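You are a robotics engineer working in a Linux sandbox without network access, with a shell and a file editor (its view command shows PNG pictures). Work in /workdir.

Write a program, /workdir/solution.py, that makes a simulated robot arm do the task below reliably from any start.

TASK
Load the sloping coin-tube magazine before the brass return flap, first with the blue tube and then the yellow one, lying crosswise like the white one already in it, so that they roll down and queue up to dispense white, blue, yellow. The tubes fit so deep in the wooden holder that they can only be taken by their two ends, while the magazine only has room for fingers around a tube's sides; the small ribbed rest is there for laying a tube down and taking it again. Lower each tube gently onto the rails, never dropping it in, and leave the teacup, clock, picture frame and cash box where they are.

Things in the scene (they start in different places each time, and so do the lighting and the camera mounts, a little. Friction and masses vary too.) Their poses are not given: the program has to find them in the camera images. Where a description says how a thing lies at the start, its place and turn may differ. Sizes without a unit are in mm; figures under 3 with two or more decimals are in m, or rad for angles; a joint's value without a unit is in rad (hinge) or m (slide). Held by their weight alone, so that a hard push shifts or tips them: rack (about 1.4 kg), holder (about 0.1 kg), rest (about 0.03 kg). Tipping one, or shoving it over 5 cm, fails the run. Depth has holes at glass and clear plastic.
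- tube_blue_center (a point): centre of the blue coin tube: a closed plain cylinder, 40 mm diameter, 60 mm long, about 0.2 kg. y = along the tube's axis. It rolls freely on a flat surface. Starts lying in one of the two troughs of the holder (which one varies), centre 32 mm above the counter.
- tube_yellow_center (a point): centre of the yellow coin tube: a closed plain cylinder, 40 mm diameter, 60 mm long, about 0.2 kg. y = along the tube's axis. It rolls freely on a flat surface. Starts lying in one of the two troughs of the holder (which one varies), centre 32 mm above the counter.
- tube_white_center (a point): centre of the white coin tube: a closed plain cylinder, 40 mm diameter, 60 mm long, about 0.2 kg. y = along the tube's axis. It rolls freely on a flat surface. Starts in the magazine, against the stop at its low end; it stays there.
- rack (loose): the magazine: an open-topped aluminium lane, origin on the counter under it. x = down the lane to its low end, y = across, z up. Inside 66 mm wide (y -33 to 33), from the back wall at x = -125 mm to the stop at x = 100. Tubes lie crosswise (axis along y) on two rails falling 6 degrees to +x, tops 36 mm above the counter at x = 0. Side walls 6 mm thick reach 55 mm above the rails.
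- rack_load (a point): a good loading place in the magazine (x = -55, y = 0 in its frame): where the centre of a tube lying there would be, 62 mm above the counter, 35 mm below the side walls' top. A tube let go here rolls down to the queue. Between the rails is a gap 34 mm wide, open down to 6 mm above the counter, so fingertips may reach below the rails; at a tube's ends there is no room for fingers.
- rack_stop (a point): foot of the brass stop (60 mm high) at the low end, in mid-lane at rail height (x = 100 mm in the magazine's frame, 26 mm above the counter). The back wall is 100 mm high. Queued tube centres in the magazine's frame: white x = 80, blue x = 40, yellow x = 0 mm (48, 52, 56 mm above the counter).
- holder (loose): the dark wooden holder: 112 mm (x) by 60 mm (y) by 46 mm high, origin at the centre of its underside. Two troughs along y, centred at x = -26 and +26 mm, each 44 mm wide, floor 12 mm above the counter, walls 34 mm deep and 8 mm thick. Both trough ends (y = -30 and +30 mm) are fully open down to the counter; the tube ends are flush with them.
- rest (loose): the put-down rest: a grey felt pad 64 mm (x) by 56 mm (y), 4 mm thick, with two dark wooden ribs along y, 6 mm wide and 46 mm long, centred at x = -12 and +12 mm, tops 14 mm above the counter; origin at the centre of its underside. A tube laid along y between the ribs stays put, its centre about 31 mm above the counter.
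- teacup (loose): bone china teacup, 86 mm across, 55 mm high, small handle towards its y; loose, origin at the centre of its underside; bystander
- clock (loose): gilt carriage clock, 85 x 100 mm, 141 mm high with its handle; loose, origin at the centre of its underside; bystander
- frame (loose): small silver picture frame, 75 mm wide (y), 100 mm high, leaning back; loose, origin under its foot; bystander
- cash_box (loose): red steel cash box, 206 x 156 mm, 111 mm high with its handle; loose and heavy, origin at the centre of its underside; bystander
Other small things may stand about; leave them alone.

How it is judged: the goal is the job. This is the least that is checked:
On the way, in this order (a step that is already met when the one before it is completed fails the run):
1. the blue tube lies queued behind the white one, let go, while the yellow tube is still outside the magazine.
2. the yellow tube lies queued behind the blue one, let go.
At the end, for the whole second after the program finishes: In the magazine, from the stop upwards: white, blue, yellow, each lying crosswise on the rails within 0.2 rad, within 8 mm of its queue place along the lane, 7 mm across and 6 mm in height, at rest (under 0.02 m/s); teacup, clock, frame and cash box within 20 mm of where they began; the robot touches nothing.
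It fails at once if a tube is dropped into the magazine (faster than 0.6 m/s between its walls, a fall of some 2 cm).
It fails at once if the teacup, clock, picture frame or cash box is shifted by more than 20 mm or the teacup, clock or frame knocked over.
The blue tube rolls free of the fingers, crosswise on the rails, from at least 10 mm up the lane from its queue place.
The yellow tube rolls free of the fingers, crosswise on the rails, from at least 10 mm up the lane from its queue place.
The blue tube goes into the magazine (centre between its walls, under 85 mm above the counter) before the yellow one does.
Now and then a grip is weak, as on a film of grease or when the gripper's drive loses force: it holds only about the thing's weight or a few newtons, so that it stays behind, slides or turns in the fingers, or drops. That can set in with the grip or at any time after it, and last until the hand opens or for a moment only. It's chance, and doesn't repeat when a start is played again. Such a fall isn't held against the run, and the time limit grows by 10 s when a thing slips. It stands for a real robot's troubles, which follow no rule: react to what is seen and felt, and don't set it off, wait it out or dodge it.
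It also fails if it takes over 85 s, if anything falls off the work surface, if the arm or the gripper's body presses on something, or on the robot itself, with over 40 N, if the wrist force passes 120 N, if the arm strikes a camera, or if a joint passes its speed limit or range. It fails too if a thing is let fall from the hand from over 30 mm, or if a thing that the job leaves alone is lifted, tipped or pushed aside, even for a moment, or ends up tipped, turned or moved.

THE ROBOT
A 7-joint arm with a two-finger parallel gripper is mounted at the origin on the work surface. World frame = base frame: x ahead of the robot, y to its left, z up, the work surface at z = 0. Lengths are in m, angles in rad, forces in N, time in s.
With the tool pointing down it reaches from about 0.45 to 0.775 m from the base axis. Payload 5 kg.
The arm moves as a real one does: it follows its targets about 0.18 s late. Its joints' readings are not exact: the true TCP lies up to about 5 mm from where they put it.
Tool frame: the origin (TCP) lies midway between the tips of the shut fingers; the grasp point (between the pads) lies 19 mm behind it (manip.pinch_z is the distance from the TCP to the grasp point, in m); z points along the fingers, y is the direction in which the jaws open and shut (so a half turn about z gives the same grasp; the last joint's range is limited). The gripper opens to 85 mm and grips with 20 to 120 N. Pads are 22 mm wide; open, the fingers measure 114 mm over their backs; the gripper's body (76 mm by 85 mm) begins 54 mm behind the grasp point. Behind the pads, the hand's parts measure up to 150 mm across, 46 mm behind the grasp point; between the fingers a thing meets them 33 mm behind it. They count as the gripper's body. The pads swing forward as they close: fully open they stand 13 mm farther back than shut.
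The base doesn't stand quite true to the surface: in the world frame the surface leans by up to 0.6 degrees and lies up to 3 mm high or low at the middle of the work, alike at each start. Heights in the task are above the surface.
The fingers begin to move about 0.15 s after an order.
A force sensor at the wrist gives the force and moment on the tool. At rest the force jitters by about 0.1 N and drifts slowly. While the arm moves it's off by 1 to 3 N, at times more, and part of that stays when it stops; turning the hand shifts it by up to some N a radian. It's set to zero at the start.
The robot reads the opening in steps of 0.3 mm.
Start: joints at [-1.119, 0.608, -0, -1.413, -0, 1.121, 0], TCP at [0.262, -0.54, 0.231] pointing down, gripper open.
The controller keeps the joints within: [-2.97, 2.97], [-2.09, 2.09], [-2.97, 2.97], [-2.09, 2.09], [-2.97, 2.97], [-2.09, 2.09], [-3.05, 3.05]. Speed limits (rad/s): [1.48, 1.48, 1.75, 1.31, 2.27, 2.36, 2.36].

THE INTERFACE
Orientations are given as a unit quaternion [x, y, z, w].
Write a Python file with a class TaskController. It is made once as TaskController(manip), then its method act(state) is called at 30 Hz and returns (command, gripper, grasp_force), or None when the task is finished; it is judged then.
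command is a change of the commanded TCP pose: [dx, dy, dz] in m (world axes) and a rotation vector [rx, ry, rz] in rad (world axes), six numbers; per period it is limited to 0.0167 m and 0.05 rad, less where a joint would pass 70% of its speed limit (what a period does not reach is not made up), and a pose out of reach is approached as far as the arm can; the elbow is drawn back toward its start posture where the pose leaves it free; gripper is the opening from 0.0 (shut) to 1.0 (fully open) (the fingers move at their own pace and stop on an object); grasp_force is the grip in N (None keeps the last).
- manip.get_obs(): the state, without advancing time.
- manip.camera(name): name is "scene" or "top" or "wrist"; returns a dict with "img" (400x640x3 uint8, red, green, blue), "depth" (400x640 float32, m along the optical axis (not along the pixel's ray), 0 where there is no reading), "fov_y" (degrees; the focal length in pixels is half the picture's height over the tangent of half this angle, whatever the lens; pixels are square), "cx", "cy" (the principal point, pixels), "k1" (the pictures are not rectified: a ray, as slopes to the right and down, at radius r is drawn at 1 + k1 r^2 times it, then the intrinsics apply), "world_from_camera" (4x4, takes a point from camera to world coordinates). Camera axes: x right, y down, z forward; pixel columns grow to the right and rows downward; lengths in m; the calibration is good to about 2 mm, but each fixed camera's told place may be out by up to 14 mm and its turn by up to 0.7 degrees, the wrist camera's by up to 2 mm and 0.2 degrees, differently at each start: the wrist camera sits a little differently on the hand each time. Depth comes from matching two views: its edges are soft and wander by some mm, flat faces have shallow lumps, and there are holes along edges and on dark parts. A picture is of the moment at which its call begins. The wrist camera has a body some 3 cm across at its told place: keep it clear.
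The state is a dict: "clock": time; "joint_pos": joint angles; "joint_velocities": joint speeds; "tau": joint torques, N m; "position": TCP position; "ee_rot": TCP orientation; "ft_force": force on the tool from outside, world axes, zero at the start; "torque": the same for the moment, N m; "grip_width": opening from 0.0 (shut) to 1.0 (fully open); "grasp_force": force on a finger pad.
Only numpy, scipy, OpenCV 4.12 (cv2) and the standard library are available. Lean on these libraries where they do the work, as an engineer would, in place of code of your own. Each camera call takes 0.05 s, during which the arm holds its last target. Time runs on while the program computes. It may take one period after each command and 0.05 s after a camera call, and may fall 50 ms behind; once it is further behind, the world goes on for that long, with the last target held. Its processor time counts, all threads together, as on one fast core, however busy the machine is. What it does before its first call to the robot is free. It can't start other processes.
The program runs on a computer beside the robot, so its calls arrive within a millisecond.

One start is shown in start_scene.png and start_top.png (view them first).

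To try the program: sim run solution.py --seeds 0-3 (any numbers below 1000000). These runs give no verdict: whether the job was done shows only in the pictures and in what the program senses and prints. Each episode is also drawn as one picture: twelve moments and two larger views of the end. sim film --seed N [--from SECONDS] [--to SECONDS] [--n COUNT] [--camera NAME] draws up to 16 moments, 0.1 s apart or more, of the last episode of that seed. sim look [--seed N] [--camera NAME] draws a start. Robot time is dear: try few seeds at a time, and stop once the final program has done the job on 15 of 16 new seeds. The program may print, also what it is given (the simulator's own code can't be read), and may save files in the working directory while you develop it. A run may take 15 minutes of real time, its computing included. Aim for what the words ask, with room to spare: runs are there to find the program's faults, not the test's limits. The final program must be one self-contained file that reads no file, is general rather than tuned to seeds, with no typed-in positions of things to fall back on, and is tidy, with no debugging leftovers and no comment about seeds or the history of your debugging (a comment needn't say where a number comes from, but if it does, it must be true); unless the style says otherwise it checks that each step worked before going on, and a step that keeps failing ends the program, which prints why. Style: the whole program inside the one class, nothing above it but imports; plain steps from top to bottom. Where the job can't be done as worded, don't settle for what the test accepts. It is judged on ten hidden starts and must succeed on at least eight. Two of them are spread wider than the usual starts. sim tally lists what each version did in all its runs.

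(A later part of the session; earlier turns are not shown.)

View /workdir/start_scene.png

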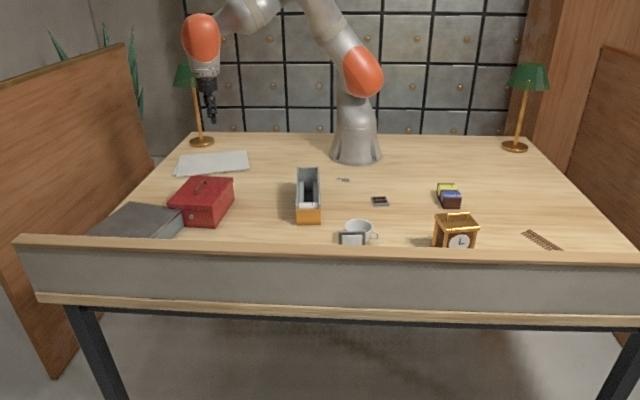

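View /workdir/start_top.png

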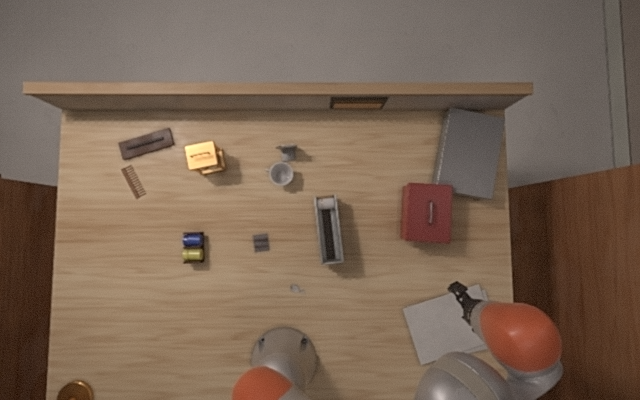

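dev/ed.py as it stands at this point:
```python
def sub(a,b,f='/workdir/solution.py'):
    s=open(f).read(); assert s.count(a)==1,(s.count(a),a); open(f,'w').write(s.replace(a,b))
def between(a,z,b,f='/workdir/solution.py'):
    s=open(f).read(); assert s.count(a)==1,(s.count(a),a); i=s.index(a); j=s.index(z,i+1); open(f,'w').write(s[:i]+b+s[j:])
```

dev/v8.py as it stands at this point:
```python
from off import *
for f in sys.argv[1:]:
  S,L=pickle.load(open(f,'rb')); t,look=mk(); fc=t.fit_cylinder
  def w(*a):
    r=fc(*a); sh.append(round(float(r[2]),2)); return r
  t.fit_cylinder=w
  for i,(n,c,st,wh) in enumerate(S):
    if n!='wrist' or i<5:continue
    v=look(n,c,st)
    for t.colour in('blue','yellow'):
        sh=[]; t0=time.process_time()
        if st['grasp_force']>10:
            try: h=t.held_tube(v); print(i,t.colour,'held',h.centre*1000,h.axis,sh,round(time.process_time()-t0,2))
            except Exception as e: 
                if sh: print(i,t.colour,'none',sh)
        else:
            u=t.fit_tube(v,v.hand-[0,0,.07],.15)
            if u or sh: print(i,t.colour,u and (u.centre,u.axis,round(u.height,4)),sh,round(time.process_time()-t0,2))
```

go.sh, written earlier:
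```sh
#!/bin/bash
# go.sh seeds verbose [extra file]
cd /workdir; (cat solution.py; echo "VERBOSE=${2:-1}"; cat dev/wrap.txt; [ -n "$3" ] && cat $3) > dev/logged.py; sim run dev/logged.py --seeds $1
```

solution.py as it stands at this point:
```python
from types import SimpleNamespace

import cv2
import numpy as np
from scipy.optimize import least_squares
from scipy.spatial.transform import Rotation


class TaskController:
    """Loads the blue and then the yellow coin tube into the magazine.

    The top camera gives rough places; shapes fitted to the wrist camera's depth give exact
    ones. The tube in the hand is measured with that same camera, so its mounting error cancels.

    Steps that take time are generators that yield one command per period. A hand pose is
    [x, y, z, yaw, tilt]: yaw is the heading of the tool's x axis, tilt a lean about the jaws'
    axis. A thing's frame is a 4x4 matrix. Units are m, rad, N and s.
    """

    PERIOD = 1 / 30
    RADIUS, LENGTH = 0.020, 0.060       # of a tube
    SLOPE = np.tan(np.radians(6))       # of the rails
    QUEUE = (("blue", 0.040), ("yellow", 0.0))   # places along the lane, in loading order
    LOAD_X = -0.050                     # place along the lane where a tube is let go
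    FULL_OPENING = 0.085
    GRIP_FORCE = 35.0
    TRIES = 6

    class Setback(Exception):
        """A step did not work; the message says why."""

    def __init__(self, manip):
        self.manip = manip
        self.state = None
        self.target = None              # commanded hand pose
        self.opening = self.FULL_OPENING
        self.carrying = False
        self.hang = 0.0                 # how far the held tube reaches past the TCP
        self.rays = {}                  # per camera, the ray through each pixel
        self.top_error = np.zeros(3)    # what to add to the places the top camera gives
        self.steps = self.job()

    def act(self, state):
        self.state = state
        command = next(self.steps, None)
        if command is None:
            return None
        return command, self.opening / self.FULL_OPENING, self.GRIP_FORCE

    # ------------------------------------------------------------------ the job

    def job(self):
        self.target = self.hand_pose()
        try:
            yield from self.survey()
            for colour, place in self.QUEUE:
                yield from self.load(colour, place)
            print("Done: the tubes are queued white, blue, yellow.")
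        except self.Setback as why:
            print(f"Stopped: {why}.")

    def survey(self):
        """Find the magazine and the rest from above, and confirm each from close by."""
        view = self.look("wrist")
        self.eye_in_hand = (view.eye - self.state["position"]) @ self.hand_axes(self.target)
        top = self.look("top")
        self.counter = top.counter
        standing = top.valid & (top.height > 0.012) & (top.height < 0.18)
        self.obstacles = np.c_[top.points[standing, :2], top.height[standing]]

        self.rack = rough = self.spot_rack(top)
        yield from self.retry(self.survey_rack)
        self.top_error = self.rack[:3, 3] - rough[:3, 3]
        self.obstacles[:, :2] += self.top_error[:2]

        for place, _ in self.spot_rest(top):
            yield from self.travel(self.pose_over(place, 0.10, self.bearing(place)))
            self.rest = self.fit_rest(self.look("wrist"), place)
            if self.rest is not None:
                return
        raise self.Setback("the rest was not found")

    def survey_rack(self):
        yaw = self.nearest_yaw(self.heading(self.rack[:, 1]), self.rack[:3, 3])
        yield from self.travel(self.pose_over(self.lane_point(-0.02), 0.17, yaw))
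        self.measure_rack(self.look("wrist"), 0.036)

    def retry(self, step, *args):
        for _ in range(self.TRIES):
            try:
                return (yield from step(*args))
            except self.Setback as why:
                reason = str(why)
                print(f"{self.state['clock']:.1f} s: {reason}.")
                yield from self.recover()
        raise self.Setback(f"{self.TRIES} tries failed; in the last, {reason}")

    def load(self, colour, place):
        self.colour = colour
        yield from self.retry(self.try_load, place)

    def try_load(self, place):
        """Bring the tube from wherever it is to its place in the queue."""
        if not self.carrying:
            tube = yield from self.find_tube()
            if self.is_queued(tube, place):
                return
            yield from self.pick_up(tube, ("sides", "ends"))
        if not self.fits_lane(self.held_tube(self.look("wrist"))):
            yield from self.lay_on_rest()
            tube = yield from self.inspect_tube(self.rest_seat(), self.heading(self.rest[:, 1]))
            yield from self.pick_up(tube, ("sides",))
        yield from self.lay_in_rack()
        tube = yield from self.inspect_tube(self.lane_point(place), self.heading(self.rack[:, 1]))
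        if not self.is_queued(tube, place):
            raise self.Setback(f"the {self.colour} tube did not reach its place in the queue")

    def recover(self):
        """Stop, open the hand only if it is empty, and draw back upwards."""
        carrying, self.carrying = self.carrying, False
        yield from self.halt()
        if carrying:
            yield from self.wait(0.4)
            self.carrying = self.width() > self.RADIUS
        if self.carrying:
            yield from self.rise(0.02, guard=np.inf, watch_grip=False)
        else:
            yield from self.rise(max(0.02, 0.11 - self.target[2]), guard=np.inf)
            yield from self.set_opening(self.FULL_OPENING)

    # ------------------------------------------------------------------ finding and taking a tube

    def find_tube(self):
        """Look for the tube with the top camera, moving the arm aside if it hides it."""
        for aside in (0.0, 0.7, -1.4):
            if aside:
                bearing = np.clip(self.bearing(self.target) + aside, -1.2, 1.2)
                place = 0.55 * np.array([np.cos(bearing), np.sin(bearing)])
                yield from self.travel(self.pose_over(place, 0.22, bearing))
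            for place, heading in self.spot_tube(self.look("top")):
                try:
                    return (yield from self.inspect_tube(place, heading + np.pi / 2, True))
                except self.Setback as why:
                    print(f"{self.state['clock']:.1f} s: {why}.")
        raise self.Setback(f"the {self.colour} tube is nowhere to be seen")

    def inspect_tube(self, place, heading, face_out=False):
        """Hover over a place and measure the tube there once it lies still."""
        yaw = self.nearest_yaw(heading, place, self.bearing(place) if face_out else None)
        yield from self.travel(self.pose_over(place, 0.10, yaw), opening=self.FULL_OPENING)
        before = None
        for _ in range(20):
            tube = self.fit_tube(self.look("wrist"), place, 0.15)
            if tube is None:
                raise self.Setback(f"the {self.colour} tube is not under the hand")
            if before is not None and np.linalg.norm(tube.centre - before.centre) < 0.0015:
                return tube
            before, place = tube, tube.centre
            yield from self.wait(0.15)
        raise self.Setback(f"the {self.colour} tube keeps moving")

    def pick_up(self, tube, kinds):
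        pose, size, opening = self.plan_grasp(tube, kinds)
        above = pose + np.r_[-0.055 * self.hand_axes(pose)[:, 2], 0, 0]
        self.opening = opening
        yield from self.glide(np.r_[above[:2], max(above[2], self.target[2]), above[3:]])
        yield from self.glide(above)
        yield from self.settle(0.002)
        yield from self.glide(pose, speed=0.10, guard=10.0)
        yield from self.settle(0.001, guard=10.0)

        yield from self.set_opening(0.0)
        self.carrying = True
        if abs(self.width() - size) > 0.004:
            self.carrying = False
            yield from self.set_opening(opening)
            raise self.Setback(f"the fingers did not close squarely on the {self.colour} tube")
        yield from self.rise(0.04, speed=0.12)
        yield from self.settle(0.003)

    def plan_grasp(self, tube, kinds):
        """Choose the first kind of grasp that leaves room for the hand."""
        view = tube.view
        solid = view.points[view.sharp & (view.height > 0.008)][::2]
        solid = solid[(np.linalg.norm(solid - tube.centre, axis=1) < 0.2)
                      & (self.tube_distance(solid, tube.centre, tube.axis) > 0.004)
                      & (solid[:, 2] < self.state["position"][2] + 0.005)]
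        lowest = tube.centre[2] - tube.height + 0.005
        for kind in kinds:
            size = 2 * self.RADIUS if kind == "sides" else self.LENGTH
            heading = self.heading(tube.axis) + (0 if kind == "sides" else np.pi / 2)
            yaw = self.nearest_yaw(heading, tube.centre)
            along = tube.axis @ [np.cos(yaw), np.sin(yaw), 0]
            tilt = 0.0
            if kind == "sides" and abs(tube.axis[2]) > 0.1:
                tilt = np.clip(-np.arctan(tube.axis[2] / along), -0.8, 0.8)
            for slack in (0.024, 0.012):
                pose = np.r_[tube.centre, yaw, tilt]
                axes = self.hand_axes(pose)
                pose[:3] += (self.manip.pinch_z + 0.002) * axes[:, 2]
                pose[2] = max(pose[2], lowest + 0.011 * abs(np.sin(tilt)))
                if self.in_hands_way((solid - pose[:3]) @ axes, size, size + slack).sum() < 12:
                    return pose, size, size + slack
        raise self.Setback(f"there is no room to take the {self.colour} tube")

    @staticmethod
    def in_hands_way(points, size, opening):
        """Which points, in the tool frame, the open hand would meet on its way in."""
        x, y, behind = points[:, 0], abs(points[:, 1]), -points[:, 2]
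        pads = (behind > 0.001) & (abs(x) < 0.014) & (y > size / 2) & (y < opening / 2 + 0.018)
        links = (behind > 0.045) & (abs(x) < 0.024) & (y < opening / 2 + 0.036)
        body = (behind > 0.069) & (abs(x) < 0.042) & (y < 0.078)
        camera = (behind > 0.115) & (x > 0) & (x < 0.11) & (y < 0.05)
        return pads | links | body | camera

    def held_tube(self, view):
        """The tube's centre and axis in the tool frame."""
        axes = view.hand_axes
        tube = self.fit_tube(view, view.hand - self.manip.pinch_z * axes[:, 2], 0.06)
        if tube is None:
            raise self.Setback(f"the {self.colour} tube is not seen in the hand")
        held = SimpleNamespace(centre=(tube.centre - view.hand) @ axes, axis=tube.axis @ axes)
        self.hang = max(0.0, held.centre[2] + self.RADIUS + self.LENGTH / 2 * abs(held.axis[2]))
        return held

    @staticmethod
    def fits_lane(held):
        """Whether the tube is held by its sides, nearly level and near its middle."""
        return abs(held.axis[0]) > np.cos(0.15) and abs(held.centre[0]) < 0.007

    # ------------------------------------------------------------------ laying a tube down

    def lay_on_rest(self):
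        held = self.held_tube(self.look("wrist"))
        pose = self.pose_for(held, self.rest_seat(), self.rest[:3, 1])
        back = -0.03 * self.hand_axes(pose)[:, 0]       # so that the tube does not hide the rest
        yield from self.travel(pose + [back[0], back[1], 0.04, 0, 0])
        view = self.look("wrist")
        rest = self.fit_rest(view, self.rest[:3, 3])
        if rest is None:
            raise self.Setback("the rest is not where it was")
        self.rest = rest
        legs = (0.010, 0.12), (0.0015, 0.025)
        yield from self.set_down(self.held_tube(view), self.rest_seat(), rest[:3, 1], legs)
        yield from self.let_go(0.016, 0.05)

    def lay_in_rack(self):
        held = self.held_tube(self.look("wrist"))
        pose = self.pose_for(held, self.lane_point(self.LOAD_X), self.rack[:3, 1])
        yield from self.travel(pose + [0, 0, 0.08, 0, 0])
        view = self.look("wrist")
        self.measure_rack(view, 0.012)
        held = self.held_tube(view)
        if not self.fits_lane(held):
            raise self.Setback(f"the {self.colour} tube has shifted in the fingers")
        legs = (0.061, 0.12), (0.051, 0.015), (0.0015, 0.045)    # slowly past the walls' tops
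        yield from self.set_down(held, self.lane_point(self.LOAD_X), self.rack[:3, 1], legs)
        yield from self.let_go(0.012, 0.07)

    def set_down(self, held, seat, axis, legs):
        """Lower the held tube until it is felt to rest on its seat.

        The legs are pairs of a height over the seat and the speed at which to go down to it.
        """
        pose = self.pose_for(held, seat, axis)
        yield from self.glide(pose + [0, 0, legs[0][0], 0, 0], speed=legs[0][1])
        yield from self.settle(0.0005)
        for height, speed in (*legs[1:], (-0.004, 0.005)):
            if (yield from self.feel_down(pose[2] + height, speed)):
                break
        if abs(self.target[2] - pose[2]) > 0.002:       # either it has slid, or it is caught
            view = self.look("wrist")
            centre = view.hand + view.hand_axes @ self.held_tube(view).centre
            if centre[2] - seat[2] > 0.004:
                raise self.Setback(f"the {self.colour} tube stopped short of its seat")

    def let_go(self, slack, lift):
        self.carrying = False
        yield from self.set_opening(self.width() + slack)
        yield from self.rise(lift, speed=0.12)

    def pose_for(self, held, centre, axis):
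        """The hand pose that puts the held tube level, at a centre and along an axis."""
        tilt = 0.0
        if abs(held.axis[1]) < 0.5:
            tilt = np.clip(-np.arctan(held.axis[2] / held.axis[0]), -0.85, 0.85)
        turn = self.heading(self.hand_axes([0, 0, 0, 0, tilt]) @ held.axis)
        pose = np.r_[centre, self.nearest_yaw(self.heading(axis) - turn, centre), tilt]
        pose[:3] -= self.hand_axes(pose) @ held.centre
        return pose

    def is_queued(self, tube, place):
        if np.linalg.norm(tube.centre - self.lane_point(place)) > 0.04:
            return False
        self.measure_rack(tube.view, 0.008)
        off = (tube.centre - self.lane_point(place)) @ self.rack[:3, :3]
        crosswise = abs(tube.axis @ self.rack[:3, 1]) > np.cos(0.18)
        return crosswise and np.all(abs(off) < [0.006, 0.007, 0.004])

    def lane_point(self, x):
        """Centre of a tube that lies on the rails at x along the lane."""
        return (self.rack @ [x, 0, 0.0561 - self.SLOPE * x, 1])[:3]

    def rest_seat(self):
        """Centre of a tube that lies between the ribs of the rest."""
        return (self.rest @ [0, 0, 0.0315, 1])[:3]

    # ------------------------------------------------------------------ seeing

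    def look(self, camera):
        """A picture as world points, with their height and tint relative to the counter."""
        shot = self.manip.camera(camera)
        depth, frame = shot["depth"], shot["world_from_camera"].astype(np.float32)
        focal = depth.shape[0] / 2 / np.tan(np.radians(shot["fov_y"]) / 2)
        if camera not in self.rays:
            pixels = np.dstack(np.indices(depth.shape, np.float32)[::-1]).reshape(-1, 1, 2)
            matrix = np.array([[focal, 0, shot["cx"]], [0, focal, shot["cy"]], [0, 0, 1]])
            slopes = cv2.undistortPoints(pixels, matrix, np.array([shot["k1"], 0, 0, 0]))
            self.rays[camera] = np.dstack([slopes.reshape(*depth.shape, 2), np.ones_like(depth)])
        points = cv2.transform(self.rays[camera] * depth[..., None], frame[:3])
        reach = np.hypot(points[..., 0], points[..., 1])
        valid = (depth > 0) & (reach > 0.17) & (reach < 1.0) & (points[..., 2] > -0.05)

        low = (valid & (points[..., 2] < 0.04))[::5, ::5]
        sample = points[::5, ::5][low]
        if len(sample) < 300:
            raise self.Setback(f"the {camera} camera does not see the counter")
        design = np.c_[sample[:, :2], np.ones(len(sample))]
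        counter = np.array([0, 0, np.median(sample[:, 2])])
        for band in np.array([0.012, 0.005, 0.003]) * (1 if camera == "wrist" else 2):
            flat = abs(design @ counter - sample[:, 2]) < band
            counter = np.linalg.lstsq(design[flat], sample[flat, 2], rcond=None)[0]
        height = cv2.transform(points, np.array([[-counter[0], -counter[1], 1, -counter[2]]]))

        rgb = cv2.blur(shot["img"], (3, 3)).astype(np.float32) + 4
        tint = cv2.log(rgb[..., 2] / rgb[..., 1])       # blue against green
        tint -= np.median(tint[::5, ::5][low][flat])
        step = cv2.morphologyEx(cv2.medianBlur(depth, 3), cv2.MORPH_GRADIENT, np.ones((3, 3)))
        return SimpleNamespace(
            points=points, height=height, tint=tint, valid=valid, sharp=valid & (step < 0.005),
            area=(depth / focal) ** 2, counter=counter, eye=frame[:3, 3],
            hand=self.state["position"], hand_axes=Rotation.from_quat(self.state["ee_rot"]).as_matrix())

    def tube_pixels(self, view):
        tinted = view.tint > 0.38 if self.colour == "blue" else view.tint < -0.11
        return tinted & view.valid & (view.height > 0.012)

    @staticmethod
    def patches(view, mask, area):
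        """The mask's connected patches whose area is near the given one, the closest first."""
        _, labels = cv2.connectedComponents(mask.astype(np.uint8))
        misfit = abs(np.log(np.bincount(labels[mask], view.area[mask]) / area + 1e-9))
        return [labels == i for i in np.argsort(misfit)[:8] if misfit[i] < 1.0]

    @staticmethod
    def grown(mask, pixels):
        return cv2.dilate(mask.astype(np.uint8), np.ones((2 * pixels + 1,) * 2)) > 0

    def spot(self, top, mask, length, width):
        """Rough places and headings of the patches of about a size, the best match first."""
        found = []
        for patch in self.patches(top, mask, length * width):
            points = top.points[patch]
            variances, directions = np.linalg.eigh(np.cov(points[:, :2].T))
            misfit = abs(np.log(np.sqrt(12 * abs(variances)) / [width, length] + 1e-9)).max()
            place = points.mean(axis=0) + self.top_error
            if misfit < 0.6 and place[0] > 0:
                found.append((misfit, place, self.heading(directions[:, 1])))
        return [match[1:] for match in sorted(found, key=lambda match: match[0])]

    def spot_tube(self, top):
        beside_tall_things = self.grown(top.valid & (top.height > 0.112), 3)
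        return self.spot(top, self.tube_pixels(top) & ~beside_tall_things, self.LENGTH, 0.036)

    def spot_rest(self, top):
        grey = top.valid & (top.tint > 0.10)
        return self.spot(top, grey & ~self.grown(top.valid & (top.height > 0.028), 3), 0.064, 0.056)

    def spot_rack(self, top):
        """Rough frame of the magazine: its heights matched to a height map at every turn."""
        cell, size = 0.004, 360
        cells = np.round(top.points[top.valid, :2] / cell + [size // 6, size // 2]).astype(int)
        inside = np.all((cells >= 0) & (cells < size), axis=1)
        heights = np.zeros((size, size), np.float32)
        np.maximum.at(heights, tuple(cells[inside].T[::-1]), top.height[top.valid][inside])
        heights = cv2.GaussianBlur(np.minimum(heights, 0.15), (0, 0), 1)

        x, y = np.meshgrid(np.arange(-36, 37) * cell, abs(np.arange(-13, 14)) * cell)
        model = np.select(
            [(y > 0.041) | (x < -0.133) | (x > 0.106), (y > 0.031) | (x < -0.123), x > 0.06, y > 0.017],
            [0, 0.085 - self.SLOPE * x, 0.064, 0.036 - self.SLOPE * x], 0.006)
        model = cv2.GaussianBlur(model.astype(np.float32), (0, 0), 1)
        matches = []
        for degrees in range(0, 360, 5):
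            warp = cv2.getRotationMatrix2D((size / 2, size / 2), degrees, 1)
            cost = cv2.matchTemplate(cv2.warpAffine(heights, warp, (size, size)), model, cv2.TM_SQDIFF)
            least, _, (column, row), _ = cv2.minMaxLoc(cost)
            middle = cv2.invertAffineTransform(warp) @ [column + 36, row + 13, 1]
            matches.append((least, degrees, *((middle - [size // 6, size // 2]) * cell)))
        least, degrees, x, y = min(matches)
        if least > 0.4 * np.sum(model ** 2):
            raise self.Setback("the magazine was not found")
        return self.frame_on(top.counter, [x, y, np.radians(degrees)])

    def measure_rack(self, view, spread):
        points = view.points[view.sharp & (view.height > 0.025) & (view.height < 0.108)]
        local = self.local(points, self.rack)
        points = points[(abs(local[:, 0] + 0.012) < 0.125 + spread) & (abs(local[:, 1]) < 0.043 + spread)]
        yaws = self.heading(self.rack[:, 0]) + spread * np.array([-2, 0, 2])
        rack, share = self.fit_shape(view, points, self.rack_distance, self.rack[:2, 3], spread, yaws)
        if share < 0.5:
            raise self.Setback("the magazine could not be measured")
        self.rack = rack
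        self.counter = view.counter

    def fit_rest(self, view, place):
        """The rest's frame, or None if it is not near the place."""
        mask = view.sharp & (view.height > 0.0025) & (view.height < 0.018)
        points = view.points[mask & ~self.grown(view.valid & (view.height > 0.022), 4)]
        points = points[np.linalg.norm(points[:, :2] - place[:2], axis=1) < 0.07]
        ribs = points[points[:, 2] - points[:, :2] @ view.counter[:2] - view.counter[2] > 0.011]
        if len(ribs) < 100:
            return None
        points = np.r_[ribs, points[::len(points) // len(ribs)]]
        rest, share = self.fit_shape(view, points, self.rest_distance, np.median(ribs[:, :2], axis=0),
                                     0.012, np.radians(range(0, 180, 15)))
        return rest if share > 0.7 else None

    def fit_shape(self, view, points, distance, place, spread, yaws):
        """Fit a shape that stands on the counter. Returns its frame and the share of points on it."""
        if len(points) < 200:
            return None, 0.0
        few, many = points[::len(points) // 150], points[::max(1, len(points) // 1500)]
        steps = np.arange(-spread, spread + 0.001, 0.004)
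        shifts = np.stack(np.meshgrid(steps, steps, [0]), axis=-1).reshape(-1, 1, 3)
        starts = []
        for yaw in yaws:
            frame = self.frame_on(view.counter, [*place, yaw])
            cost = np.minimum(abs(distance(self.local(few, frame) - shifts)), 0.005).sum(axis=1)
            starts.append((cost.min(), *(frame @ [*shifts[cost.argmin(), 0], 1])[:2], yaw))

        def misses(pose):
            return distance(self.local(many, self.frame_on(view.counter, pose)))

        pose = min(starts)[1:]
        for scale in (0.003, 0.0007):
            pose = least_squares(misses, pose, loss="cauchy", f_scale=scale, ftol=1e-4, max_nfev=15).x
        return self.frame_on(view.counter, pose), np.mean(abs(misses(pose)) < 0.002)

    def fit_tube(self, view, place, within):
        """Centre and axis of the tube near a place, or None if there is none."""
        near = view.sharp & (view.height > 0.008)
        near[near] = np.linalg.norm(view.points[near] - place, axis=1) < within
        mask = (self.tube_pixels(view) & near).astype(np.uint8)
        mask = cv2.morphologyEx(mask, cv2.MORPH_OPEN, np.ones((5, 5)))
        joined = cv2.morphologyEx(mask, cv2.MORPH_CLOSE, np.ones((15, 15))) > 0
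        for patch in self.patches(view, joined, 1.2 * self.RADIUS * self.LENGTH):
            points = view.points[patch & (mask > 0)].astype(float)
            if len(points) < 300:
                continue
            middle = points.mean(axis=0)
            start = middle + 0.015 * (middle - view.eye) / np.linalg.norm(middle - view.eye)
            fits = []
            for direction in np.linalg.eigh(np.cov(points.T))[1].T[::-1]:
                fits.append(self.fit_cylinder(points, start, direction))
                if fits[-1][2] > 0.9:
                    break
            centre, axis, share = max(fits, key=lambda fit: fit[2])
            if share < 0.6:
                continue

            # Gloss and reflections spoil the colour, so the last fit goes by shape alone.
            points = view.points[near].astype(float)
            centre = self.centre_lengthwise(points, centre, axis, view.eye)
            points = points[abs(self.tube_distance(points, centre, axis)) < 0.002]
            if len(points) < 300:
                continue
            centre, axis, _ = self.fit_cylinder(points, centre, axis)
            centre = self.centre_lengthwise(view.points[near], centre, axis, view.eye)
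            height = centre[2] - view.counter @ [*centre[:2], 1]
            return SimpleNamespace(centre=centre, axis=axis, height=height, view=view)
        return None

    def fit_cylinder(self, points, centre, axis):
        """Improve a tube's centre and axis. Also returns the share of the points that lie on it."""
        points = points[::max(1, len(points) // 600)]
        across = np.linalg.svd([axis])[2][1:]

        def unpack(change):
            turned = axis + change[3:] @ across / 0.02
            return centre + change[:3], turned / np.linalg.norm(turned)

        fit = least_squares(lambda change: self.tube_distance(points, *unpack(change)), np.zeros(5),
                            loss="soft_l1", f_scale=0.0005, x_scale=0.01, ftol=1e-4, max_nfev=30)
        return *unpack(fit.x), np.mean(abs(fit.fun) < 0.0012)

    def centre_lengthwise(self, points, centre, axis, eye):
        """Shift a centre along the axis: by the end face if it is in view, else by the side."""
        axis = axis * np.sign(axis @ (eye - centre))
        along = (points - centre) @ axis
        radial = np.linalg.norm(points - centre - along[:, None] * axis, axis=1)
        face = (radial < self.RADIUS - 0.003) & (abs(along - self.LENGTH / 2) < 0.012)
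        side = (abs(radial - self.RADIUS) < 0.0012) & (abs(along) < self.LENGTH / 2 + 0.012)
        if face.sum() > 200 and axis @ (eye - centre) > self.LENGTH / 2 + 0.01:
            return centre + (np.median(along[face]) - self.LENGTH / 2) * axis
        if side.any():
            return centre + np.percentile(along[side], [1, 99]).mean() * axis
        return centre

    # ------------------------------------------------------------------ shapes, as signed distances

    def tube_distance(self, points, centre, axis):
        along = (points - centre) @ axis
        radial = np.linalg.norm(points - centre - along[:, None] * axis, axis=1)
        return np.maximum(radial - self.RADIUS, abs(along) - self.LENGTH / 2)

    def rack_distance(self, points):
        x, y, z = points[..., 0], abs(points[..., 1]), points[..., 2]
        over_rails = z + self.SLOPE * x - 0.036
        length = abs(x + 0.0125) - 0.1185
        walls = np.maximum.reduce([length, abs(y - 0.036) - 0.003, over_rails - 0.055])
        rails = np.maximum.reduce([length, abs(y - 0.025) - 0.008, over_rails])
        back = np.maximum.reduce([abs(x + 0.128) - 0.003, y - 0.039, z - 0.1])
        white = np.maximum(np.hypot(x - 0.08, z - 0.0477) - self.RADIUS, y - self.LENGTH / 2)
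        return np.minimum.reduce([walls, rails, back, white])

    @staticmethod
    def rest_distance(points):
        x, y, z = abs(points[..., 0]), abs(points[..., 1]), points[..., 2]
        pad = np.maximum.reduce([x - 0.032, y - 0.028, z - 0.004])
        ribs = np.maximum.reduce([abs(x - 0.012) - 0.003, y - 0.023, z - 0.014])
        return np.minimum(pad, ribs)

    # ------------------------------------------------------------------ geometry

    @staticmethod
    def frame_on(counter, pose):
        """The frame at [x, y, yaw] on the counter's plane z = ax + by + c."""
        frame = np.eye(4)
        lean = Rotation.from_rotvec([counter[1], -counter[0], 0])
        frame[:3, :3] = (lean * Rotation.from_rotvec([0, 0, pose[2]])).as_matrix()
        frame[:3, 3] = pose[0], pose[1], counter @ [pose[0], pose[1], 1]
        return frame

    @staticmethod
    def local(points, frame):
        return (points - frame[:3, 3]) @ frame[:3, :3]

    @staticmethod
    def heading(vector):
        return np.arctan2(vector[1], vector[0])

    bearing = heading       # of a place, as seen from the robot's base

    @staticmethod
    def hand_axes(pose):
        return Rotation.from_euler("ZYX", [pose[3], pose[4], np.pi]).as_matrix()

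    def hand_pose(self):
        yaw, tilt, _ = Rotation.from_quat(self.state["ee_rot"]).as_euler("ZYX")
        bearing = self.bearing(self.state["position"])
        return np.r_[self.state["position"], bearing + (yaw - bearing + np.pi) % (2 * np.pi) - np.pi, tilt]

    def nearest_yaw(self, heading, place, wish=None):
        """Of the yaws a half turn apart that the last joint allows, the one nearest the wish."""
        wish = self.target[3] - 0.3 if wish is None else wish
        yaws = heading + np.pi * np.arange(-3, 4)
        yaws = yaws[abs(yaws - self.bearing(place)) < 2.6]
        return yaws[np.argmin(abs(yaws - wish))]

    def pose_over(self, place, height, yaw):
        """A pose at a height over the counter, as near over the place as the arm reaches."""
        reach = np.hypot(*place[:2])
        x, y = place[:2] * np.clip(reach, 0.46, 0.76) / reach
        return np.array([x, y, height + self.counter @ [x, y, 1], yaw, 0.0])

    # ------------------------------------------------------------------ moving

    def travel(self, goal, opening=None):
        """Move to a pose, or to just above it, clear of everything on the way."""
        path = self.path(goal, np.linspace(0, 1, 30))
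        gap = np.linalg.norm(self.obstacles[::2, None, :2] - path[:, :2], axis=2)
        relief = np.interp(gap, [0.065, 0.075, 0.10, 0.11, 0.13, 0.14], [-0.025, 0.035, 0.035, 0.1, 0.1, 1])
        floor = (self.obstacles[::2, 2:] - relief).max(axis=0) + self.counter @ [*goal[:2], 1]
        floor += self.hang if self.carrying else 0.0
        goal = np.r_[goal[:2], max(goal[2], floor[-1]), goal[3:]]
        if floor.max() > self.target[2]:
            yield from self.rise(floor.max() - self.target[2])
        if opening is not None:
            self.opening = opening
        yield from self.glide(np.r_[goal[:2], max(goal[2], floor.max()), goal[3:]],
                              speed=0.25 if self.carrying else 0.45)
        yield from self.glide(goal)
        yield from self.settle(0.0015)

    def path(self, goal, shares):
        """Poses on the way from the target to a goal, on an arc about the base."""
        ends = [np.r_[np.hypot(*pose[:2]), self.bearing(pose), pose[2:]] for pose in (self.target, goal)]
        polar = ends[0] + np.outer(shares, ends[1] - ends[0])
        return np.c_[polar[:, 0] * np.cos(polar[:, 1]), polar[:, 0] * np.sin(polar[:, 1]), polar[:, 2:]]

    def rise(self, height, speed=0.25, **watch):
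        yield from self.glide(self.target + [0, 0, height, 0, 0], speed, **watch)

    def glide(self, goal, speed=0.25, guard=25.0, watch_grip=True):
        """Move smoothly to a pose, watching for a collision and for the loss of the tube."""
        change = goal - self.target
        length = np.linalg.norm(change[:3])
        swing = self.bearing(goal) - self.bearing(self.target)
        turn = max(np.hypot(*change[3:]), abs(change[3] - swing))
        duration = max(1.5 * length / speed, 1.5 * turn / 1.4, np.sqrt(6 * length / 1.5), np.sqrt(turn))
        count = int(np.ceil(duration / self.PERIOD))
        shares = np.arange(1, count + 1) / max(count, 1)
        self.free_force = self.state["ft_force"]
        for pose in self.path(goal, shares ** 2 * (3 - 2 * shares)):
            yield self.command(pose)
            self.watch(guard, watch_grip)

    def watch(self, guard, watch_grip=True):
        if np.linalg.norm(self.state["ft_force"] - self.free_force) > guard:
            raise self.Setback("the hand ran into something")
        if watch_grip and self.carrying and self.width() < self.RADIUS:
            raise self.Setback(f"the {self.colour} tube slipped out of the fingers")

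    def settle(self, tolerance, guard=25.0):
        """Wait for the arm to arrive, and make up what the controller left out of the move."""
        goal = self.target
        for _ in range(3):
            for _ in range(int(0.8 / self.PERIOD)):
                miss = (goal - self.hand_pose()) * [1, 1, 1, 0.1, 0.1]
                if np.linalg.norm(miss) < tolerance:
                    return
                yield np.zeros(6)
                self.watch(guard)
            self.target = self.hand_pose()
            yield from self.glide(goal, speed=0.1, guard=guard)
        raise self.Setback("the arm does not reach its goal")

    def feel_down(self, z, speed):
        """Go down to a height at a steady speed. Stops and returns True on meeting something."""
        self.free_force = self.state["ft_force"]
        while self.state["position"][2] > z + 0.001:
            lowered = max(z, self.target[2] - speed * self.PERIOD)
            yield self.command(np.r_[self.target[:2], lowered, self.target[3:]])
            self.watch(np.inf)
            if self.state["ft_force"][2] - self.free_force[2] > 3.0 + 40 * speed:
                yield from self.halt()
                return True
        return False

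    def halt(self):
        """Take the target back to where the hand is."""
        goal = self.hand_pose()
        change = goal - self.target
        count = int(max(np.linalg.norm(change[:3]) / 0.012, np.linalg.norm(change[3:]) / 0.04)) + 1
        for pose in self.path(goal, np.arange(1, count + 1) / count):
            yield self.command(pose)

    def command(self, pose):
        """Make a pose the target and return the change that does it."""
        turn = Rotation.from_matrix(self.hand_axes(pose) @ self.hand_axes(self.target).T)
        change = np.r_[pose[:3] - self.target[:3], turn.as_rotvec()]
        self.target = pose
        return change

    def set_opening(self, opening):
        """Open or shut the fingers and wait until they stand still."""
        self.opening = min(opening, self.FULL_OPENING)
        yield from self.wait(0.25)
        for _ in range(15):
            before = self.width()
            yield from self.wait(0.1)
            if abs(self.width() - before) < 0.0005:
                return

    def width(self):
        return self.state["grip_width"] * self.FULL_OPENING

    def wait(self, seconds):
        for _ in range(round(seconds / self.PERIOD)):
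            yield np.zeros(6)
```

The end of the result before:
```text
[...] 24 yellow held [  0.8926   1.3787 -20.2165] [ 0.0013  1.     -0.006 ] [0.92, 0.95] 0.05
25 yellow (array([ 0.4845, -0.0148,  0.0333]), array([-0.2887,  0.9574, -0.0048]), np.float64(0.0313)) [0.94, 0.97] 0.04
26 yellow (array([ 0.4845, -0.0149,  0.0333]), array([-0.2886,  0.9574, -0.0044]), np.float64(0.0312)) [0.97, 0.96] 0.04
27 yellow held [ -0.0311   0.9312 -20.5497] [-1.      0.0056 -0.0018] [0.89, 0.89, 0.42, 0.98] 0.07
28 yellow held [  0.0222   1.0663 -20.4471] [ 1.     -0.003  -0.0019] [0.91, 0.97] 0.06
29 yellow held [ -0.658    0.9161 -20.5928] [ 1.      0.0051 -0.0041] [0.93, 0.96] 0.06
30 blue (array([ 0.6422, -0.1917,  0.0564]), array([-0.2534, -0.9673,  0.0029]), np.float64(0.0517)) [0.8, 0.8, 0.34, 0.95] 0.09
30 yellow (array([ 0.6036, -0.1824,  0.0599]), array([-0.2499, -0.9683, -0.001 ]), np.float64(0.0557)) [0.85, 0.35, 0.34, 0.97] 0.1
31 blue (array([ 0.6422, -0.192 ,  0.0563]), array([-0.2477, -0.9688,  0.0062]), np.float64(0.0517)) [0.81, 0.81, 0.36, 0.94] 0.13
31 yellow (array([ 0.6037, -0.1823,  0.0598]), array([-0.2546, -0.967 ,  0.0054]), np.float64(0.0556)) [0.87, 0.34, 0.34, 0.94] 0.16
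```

```bash
cd /workdir/dev; python3 - <<'E'
from ed import *
between('            # Gloss and reflections spoil','            height = centre[2]','''            # Gloss and reflections spoil the colour, so the last fit goes by shape alone.
            around = view.points[near].astype(float)
            centre = self.centre_lengthwise(points, around, centre, axis, view.eye)
            surface = around[abs(self.tube_distance(around, centre, axis)) < 0.002]
            if len(surface) < 300:
                continue
            centre, axis, _ = self.fit_cylinder(surface, centre, axis)
            centre = self.centre_lengthwise(points, around, centre, axis, view.eye)
''')
between('    def centre_lengthwise','    # ------------------------------------------------------------------ shapes','''    def centre_lengthwise(self, coloured, around, centre, axis, eye):
        """Shift a centre along the axis: by the end face if it is in view, else by the side."""
        axis = axis * np.sign(axis @ (eye - centre))
        along, radial = self.about_axis(coloured, centre, axis)
        side = abs(radial - self.RADIUS) < 0.0012
        far, near = np.percentile(along[side] if side.sum() > 100 else along, [1, 99])
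        along, radial = self.about_axis(around, centre, axis)
        face = (radial < self.RADIUS - 0.003) & (abs(along - near - 0.001) < 0.004)
        if face.sum() > 200 and axis @ (eye - centre) > near + 0.01:
            return centre + (np.median(along[face]) - self.LENGTH / 2) * axis
        return centre + (far + near) / 2 * axis

''')
between('    def tube_distance','    def rack_distance','''    @staticmethod
    def about_axis(points, centre, axis):
        """Each point's distance along an axis and from it."""
        along = (points - centre) @ axis
        return along, np.linalg.norm(points - centre - along[:, None] * axis, axis=1)

    def tube_distance(self, points, centre, axis):
        along, radial = self.about_axis(points, centre, axis)
        return np.maximum(radial - self.RADIUS, abs(along) - self.LENGTH / 2)

''')
sub('''        return crosswise and np.all(abs(off) < [0.006, 0.007, 0.004])''','''        return crosswise and np.all(abs(off) < [0.006, 0.015, 0.004])    # a wall hides one end''')
sub('''        if tube is None:
            raise self.Setback(f"the {self.colour} tube is not seen in the hand")''','''        if tube is None:
            raise self.Setback(f"the {self.colour} tube is not seen in the hand")''')
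E
OMP_NUM_THREADS=1 python3 v8.py ../data/run_216192339 | awk '$1>10'; ./go.sh 0-3 1
```

```text
11 blue (array([ 0.4855, -0.0145,  0.0334]), array([-0.2987,  0.9543, -0.0071]), np.float64(0.0313)) [0.95, 0.97] 0.04
12 blue (array([ 0.4856, -0.0147,  0.0334]), array([-0.2957,  0.9552, -0.0098]), np.float64(0.0312)) [0.96, 0.97] 0.04
13 blue held [ -1.3496   0.749  -20.5011] [-1.      0.0023  0.0027] [0.98, 0.98] 0.05
14 blue held [ -1.2884   0.9232 -20.5103] [ 1.     -0.0048 -0.0018] [0.95, 0.96] 0.05
15 blue held [ -0.5323   1.0655 -20.5603] [ 1.      0.0005 -0.0055] [0.93, 0.97] 0.08
16 blue (array([ 0.6451, -0.1808,  0.0563]), array([-0.2467, -0.9691,  0.0012]), np.float64(0.0515)) [0.8, 0.33, 0.33, 0.95] 0.12
17 blue (array([ 0.6451, -0.1806,  0.0563]), array([-0.2371, -0.9715, -0.0015]), np.float64(0.0515)) [0.81, 0.33, 0.33, 0.93] 0.12
19 yellow (array([0.5459, 0.2704, 0.0353]), array([-0.3502,  0.9367, -0.0011]), np.float64(0.0318)) [0.82, 0.39, 0.39, 0.93] 0.11
20 yellow (array([0.546 , 0.2704, 0.0352]), array([-0.3549,  0.9349,  0.0009]), np.float64(0.0317)) [0.81, 0.37, 0.37, 0.92] 0.08
21 yellow held [  0.849    0.973  -20.1944] [ 0.0009  1.     -0.0011] [0.91, 0.94] 0.06
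22 yellow held [  0.8358   1.2139 -21.0802] [ 0.0031  1.     -0.0016] [0.93, 0.95] 0.05
23 yellow held [  0.9235   1.1511 -20.1793] [0.0068 1.     0.0011] [0.95, 0.94] 0.05
24 yellow held [  0.897    1.2802 -20.1957] [ 0.0017  1.     -0.0037] [0.92, 0.94] 0.06
25 yellow (array([ 0.4845, -0.0148,  0.0333]), array([-0.2887,  0.9574, -0.0048]), np.float64(0.0313)) [0.94, 0.97] 0.05
26 yellow (array([ 0.4845, -0.0149,  0.0333]), array([-0.2886,  0.9574, -0.0044]), np.float64(0.0312)) [0.97, 0.96] 0.05
27 yellow held [ -0.0311   0.9312 -20.5497] [-1.      0.0056 -0.0018] [0.89, 0.89, 0.42, 0.98] 0.09
28 yellow held [  0.0222   1.0663 -20.4471] [ 1.     -0.003  -0.0019] [0.91, 0.97] 0.06
29 yellow held [  0.4038   0.9111 -20.5902] [ 1.     0.007 -0.005] [0.93, 0.97] 0.07
30 blue (array([ 0.645 , -0.1805,  0.0564]), array([-0.2424, -0.9702,  0.0014]), np.float64(0.0517)) [0.8, 0.8, 0.34, 0.94] 0.11
30 yellow (array([ 0.6067, -0.1705,  0.0599]), array([-0.2452, -0.9695, -0.0036]), np.float64(0.0556)) [0.85, 0.35, 0.34, 0.94] 0.11
31 blue (array([ 0.6451, -0.1806,  0.0564]), array([-0.2484, -0.9686,  0.0007]), np.float64(0.0517)) [0.81, 0.81, 0.36, 0.94] 0.12
31 yellow (array([ 0.6067, -0.1705,  0.0598]), array([-0.2478, -0.9688, -0.0035]), np.float64(0.0556)) [0.87, 0.34, 0.34, 0.94] 0.16
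seed 0: ran (57.07 s, 0.28 s of it while the program computed)
  peaks (forces smoothed over 0.04 s; joint_speed as a share of its limit): {'wrist_N': 10.79, 'joint_speed': 0.6}
  printed:
    /workdir/data/run_216483021
        2.2 rack_distance (array([ 0.6091, -0.1706,  0.0063]), np.float64(-0.286)) 0.98
        4.8 rest_distance (array([0.457 , 0.09  , 0.0041]), np.float64(0.168)) 1.0
        6.5 grasp [0.5195 0.3484 0.0373] [-0.2457 -0.9694 -0.0011] 0.0318 [ 0.5195  0.3484  0.0166 -0.2482  0.    ] 0.06 0.08399999999999999
        9.4 held [  0.3792   1.7323 -20.4155] [-0.0128 -0.9999 -0.0009] w 59.4 F 38
        9.4 held [  0.3578   1.7823 -21.3358] [-0.0131 -0.9999 -0.0013] w 59.4 F 38
       12.2 rest_distance (array([0.4572, 0.0891, 0.004 ]), np.float64(0.184)) 1.0
       12.2 held [  0.4245   1.5957 -20.5121] [0.0171 0.9999 0.0005] w 59.4 F 38
       14.1 felt True above end 3.9 [-0.5616 -0.0851 10.8483]
       17.2 grasp [0.4559 0.0926 0.0352] [-0.1671  0.9859 -0.0043] 0.0314 [ 0.4559  0.0926  0.0145 -1.4029  0.    ] 0.04 0.064
       20.2 held [ -0.1467   1.5404 -20.5726] [-1.      0.0034  0.0017] w 38.9 F 35
       22.6 rack_distance (array([ 0.6093, -0.1701,  0.0063]), np.float64(-0.287)) 0.97
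       22.6 held [ -0.1713   1.57   -20.5063] [ 1.     -0.0012 -0.0021] w 38.9 F 35
       25.9 felt True above end 3.6 [-1.1006  0.1214 11.3431]
       28.6 rack_distance (array([ 0.6094, -0.1711,  0.0064]), np.float64(-0.288)) 0.85
       28.6 queued True [ 0.128   3.1765 -0.3561] [ 0.0027 -1.     -0.0014]
    31.5 s: the yellow tube is not under the hand.
       33.5 grasp [0.4694 0.3618 0.0366] [-0.2569 -0.9664 -0.0044] 0.0318 [ 0.4694  0.3618  0.0159 -0.2598  0.    ] 0.06 0.08399999999999999
       36.7 held [ -0.3506   1.5973 -20.3631] [ 0.002  -1.     -0.0076] w 59.4 F 38
       36.7 held [ -0.2654   1.5173 -21.2588] [-0.0018 -0.9999 -0.0108] w 59.4 F 38
       39.4 rest_distance (array([0.4554, 0.089 , 0.004 ]), np.float64(0.17)) 1.0
       39.4 held [ -0.3398   1.5426 -20.3774] [-0.0016  1.      0.0086] w 59.4 F 38
       41.4 felt True above end 3.7 [-1.0829 -0.4754 11.7376]
       44.5 grasp [0.4541 0.0928 0.0351] [-0.166   0.9861 -0.005 ] 0.0313 [ 0.4541  0.0928  0.0144 -1.4041  0.    ] 0.04 0.064
       47.5 held [  0.1182   1.6849 -20.5278] [-1.      0.0057 -0.0045] w 38.9 F 35
       49.9 rack_distance (array([ 0.6096, -0.1701,  0.0063]), np.float64(-0.287)) 0.82
       49.9 held [  0.0823   1.6675 -20.4661] [ 1.     -0.0086  0.0012] w 38.9 F 35
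       53.2 felt True above end 3.5 [-1.139   0.1478  9.7205]
       55.6 rack_distance (array([ 0.6096, -0.1708,  0.0064]), np.float64(-0.287)) 0.78
       55.6 queued True [ 0.4319  3.2885 -0.3933] [ 0.0005 -1.      0.0011]
    Done: the tubes are queued white, blue, yellow.
seed 1: ran (53.7 s, 0.17 s of it while the program computed)
  peaks (forces smoothed over 0.04 s; joint_speed as a share of its limit): {'wrist_N': 8.49, 'joint_speed': 0.58}
  printed:
    /workdir/data/run_216482871
        2.3 rack_distance (array([ 0.6158, -0.1367,  0.0066]), np.float64(0.273)) 0.98
        4.1 rest_distance (array([ 0.4555, -0.0456,  0.0042]), np.float64(-0.139)) 1.0
        5.9 grasp [0.475  0.3135 0.0366] [ 0.1269 -0.9919  0.0061] 0.0317 [0.475  0.3135 0.0159 0.1272 0.    ] 0.06 0.08399999999999999
        8.9 held [  0.1802  -0.3102 -20.3367] [-0.0017  1.      0.0014] w 59.4 F 38
        8.9 held [  0.1279  -0.3188 -21.1985] [-0.0074  1.     -0.0009] w 59.4 F 38
       12.2 rest_distance (array([ 0.4556, -0.0454,  0.004 ]), np.float64(-0.143)) 1.0
       12.2 held [  0.2504  -0.3894 -20.2362] [ 0.0052 -1.      0.0016] w 59.4 F 38
       14.1 felt True above end 3.7 [-0.193   0.5106  7.2752]
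       17.4 grasp [ 0.4568 -0.0444  0.0353] [-0.1421 -0.9898  0.0073] 0.0313 [ 0.4568 -0.0444  0.0146 -1.7134  0.    ] 0.04 0.064
       20.3 held [ -0.059   -0.3959 -20.3999] [-1.     -0.0005 -0.0008] w 38.9 F 35
       22.1 rack_distance (array([ 0.6156, -0.1362,  0.0064]), np.float64(0.272)) 0.98
       22.1 held [ -0.1335  -0.3436 -20.3716] [-1.      0.0035 -0.002 ] w 38.9 F 35
       25.5 felt True above end 3.4 [-1.0531  0.6446  9.1003]
       28.1 rack_distance (array([ 0.6165, -0.1368,  0.0068]), np.float64(0.272)) 0.86
       28.1 queued True [ 0.0284  3.1697 -0.5083] [ 0.0002  1.     -0.0024]
       30.3 grasp [0.5267 0.3194 0.0373] [ 0.1163 -0.9932 -0.0018] 0.0317 [0.5267 0.3194 0.0166 0.1166 0.    ] 0.06 0.08399999999999999
       33.2 held [  0.2228  -0.364  -20.3349] [0.0035 1.     0.0026] w 59.4 F 38
       33.2 held [  0.092   -0.3388 -21.2391] [0.0026 1.     0.0026] w 59.4 F 38
       36.6 rest_distance (array([ 0.4557, -0.045 ,  0.004 ]), np.float64(3.007)) 1.0
       36.6 held [  0.2202  -0.3337 -20.3667] [-0.0008 -1.     -0.0036] w 59.4 F 38
       38.5 felt True above end 3.7 [-0.1915 -0.1632  8.2586]
       41.8 grasp [ 0.4569 -0.0438  0.0352] [-0.1305 -0.9915 -0.0022] 0.0312 [ 0.4569 -0.0438  0.0145 -1.7016  0.    ] 0.04 0.064
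       44.7 held [ -0.0459  -0.4193 -20.3824] [-1.     -0.0009 -0.0058] w 38.9 F 35
       46.5 rack_distance (array([ 0.6162, -0.1361,  0.0065]), np.float64(0.271)) 0.83
       46.5 held [ -0.0609  -0.3841 -20.3582] [-1.     -0.0008 -0.0079] w 38.9 F 35
       49.9 felt True above end 3.3 [-1.161   0.6317 10.4395]
       52.4 rack_distance (array([ 0.6166, -0.1365,  0.0066]), np.float64(0.272)) 0.78
       52.4 queued True [ 0.2484  3.412  -0.5657] [0.0002 1.     0.0028]
    Done: the tubes are queued white, blue, yellow.
seed 2: ran (59.15 s, 0.18 s of it while the program computed)
  peaks (forces smoothed over 0.04 s; joint_speed as a share of its limit): {'wrist_N': 9.66, 'joint_speed': 0.55}
  printed:
    /workdir/data/run_216483198
        2.2 rack_distance (array([ 0.543 , -0.2728,  0.0052]), np.float64(-0.243)) 0.98
        5.0 rest_distance (array([0.4824, 0.142 , 0.0041]), np.float64(0.273)) 1.0
        7.2 grasp [0.4549 0.3767 0.0359] [-0.3071  0.9517 -0.0045] 0.0316 [0.4549 0.3767 0.0152 0.3121 0.    ] 0.06 0.08399999999999999
       11.7 held [ -4.1977   1.4264 -20.3606] [-0.002   1.     -0.0058] w 59.4 F 38
       11.7 held [ -4.1932   1.4158 -21.267 ] [-0.0029  1.     -0.0074] w 59.4 F 38
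       14.3 rest_distance (array([0.4817, 0.1443, 0.0039]), np.float64(0.275)) 1.0
       14.3 held [ -4.1627   1.5023 -20.381 ] [-0.0008  1.     -0.0084] w 59.4 F 38
       16.2 felt True above end 3.7 [-1.0577 -0.5974 11.2492]
       19.4 grasp [0.4806 0.1482 0.0351] [-0.2674  0.9636 -0.0085] 0.0313 [ 0.4806  0.1482  0.0144 -1.3001  0.    ] 0.04 0.064
       22.3 held [  0.0582   1.171  -20.3901] [-1.      0.0063  0.0054] w 38.9 F 35
       25.5 rack_distance (array([ 0.5433, -0.2724,  0.0049]), np.float64(-0.246)) 0.98
       25.5 held [  0.0264   1.2692 -20.4942] [ 1.     -0.0055 -0.0014] w 38.9 F 35
       28.9 felt True above end 3.5 [-0.6523  1.2395  9.8257]
       31.5 rack_distance (array([ 0.5433, -0.2731,  0.0054]), np.float64(-0.246)) 0.86
       31.5 queued True [ 0.4041  3.4525 -0.3334] [-0.0019 -1.     -0.0003]
       35.1 grasp [0.4017 0.3603 0.0351] [-0.3202  0.9473 -0.0055] 0.0317 [0.4017 0.3603 0.0144 0.326  0.    ] 0.06 0.08399999999999999
       38.2 held [ -0.0141   1.2107 -20.4016] [ 0.0004  1.     -0.0013] w 59.4 F 38
       38.2 held [ -0.0093   1.1489 -21.2834] [ 0.0037  1.     -0.0026] w 59.4 F 38
       40.7 rest_distance (array([0.4803, 0.1434, 0.0039]), np.float64(0.278)) 1.0
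       40.7 held [ -0.1006   1.1695 -20.2623] [ 0.0031  1.     -0.0012] w 59.4 F 38
       42.6 felt True above end 3.7 [-0.2764 -0.5179  6.6524]
       45.8 grasp [0.4793 0.147  0.035 ] [-0.2672  0.9636 -0.0034] 0.0313 [ 0.4793  0.147   0.0143 -1.3003  0.    ] 0.04 0.064
       48.7 held [ -0.1214   1.1043 -20.4838] [-1.      0.0021 -0.0006] w 38.9 F 35
       51.9 rack_distance (array([ 0.5436, -0.2725,  0.0049]), np.float64(-0.245)) 0.84
       51.9 held [ -0.1405   1.1497 -20.4128] [ 1.     -0.0059 -0.0004] w 38.9 F 35
       55.3 felt True above end 3.4 [-1.358   0.8082 12.0476]
       57.7 rack_distance (array([ 0.5437, -0.273 ,  0.0052]), np.float64(-0.245)) 0.78
       57.7 queued True [ 0.4102  3.3203 -0.5299] [-0.0008 -1.     -0.0039]
    Done: the tubes are queued white, blue, yellow.
seed 3: ran (53.09 s, 0.23 s of it while the program computed)
  peaks (forces smoothed over 0.04 s; joint_speed as a share of its limit): {'wrist_N': 9.69, 'joint_speed': 0.56}
  printed:
    /workdir/data/run_216482909
        2.1 rack_distance (array([ 0.5661, -0.2375,  0.0067]), np.float64(0.053)) 0.97
        4.1 rest_distance (array([ 0.5171, -0.0997,  0.0057]), np.float64(0.124)) 1.0
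        5.8 grasp [0.5043 0.246  0.0373] [-0.2016 -0.9795 -0.0001] 0.0317 [ 0.5043  0.246   0.0166 -0.203   0.    ] 0.06 0.08399999999999999
        8.8 held [  0.3972   1.233  -20.3003] [-0.0072 -1.     -0.003 ] w 59.4 F 38
        8.8 held [  0.3211   1.2197 -21.3019] [-0.0054 -1.     -0.0005] w 59.4 F 38
       12.0 rest_distance (array([ 0.5173, -0.099 ,  0.0056]), np.float64(0.132)) 1.0
       12.0 held [  0.3164   1.1551 -20.3487] [-0.0011  1.     -0.0004] w 59.4 F 38
       13.9 felt True above end 3.7 [-0.2466  0.7157  6.8376]
       17.1 grasp [ 0.5163 -0.0971  0.0366] [-0.1277  0.9918 -0.0071] 0.0312 [ 0.5163 -0.0971  0.0159 -1.4427  0.    ] 0.04 0.064
       20.0 held [  0.0044   1.0363 -20.4295] [-1.      0.0025  0.0035] w 38.9 F 35
       21.7 rack_distance (array([ 0.5664, -0.2371,  0.0065]), np.float64(0.05)) 0.98
       21.7 held [ -0.0654   0.9477 -20.47  ] [-1.      0.001   0.0024] w 38.9 F 35
       25.1 felt True above end 3.4 [-1.0962  1.1467  9.3586]
       27.7 rack_distance (array([ 0.5667, -0.2375,  0.0069]), np.float64(0.051)) 0.86
       27.7 queued True [ 0.206   3.0189 -0.6165] [ 0.0018  1.     -0.0037]
       29.9 grasp [0.5553 0.235  0.0379] [-0.2149 -0.9766 -0.0047] 0.0316 [ 0.5553  0.235   0.0172 -0.2166  0.    ] 0.06 0.08399999999999999
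       33.0 held [ -0.06     1.095  -20.3385] [-0.0018 -1.     -0.004 ] w 59.4 F 38
       33.0 held [ -0.1509   1.0492 -21.2979] [ 0.0022 -1.     -0.0023] w 59.4 F 38
       36.2 rest_distance (array([ 0.5163, -0.0982,  0.0055]), np.float64(0.131)) 1.0
       36.2 held [ -0.0622   0.9653 -20.3856] [-0.0032  1.      0.0056] w 59.4 F 38
       38.1 felt True above end 3.7 [-0.3539  0.4012  6.4392]
       41.2 grasp [ 0.5151 -0.0963  0.0366] [-0.1296  0.9916 -0.0021] 0.0312 [ 0.5151 -0.0963  0.0159 -1.4408  0.    ] 0.04 0.064
       44.1 held [  0.0954   0.8972 -20.4461] [-1.      0.0007 -0.0027] w 38.9 F 35
       45.9 rack_distance (array([ 0.5668, -0.2369,  0.0065]), np.float64(0.051)) 0.83
       45.9 held [  0.0924   1.0105 -20.4255] [-1.      0.0025 -0.002 ] w 38.9 F 35
       49.3 felt True above end 3.2 [-1.2341  1.1106 11.779 ]
       51.6 rack_distance (array([ 0.5669, -0.2374,  0.0067]), np.float64(0.05)) 0.78
       51.6 queued True [ 0.3548  3.2287 -0.6113] [0.0004 1.     0.0018]
    Done: the tubes are queued white, blue, yellow.
seed 0 drawn, picture: /workdir/pics/film_13_0.png
seed 1 drawn, picture: /workdir/pics/film_13_1.png
seed 2 drawn, picture: /workdir/pics/film_13_2.png
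seed 3 drawn, picture: /workdir/pics/film_13_3.png
4 run
```

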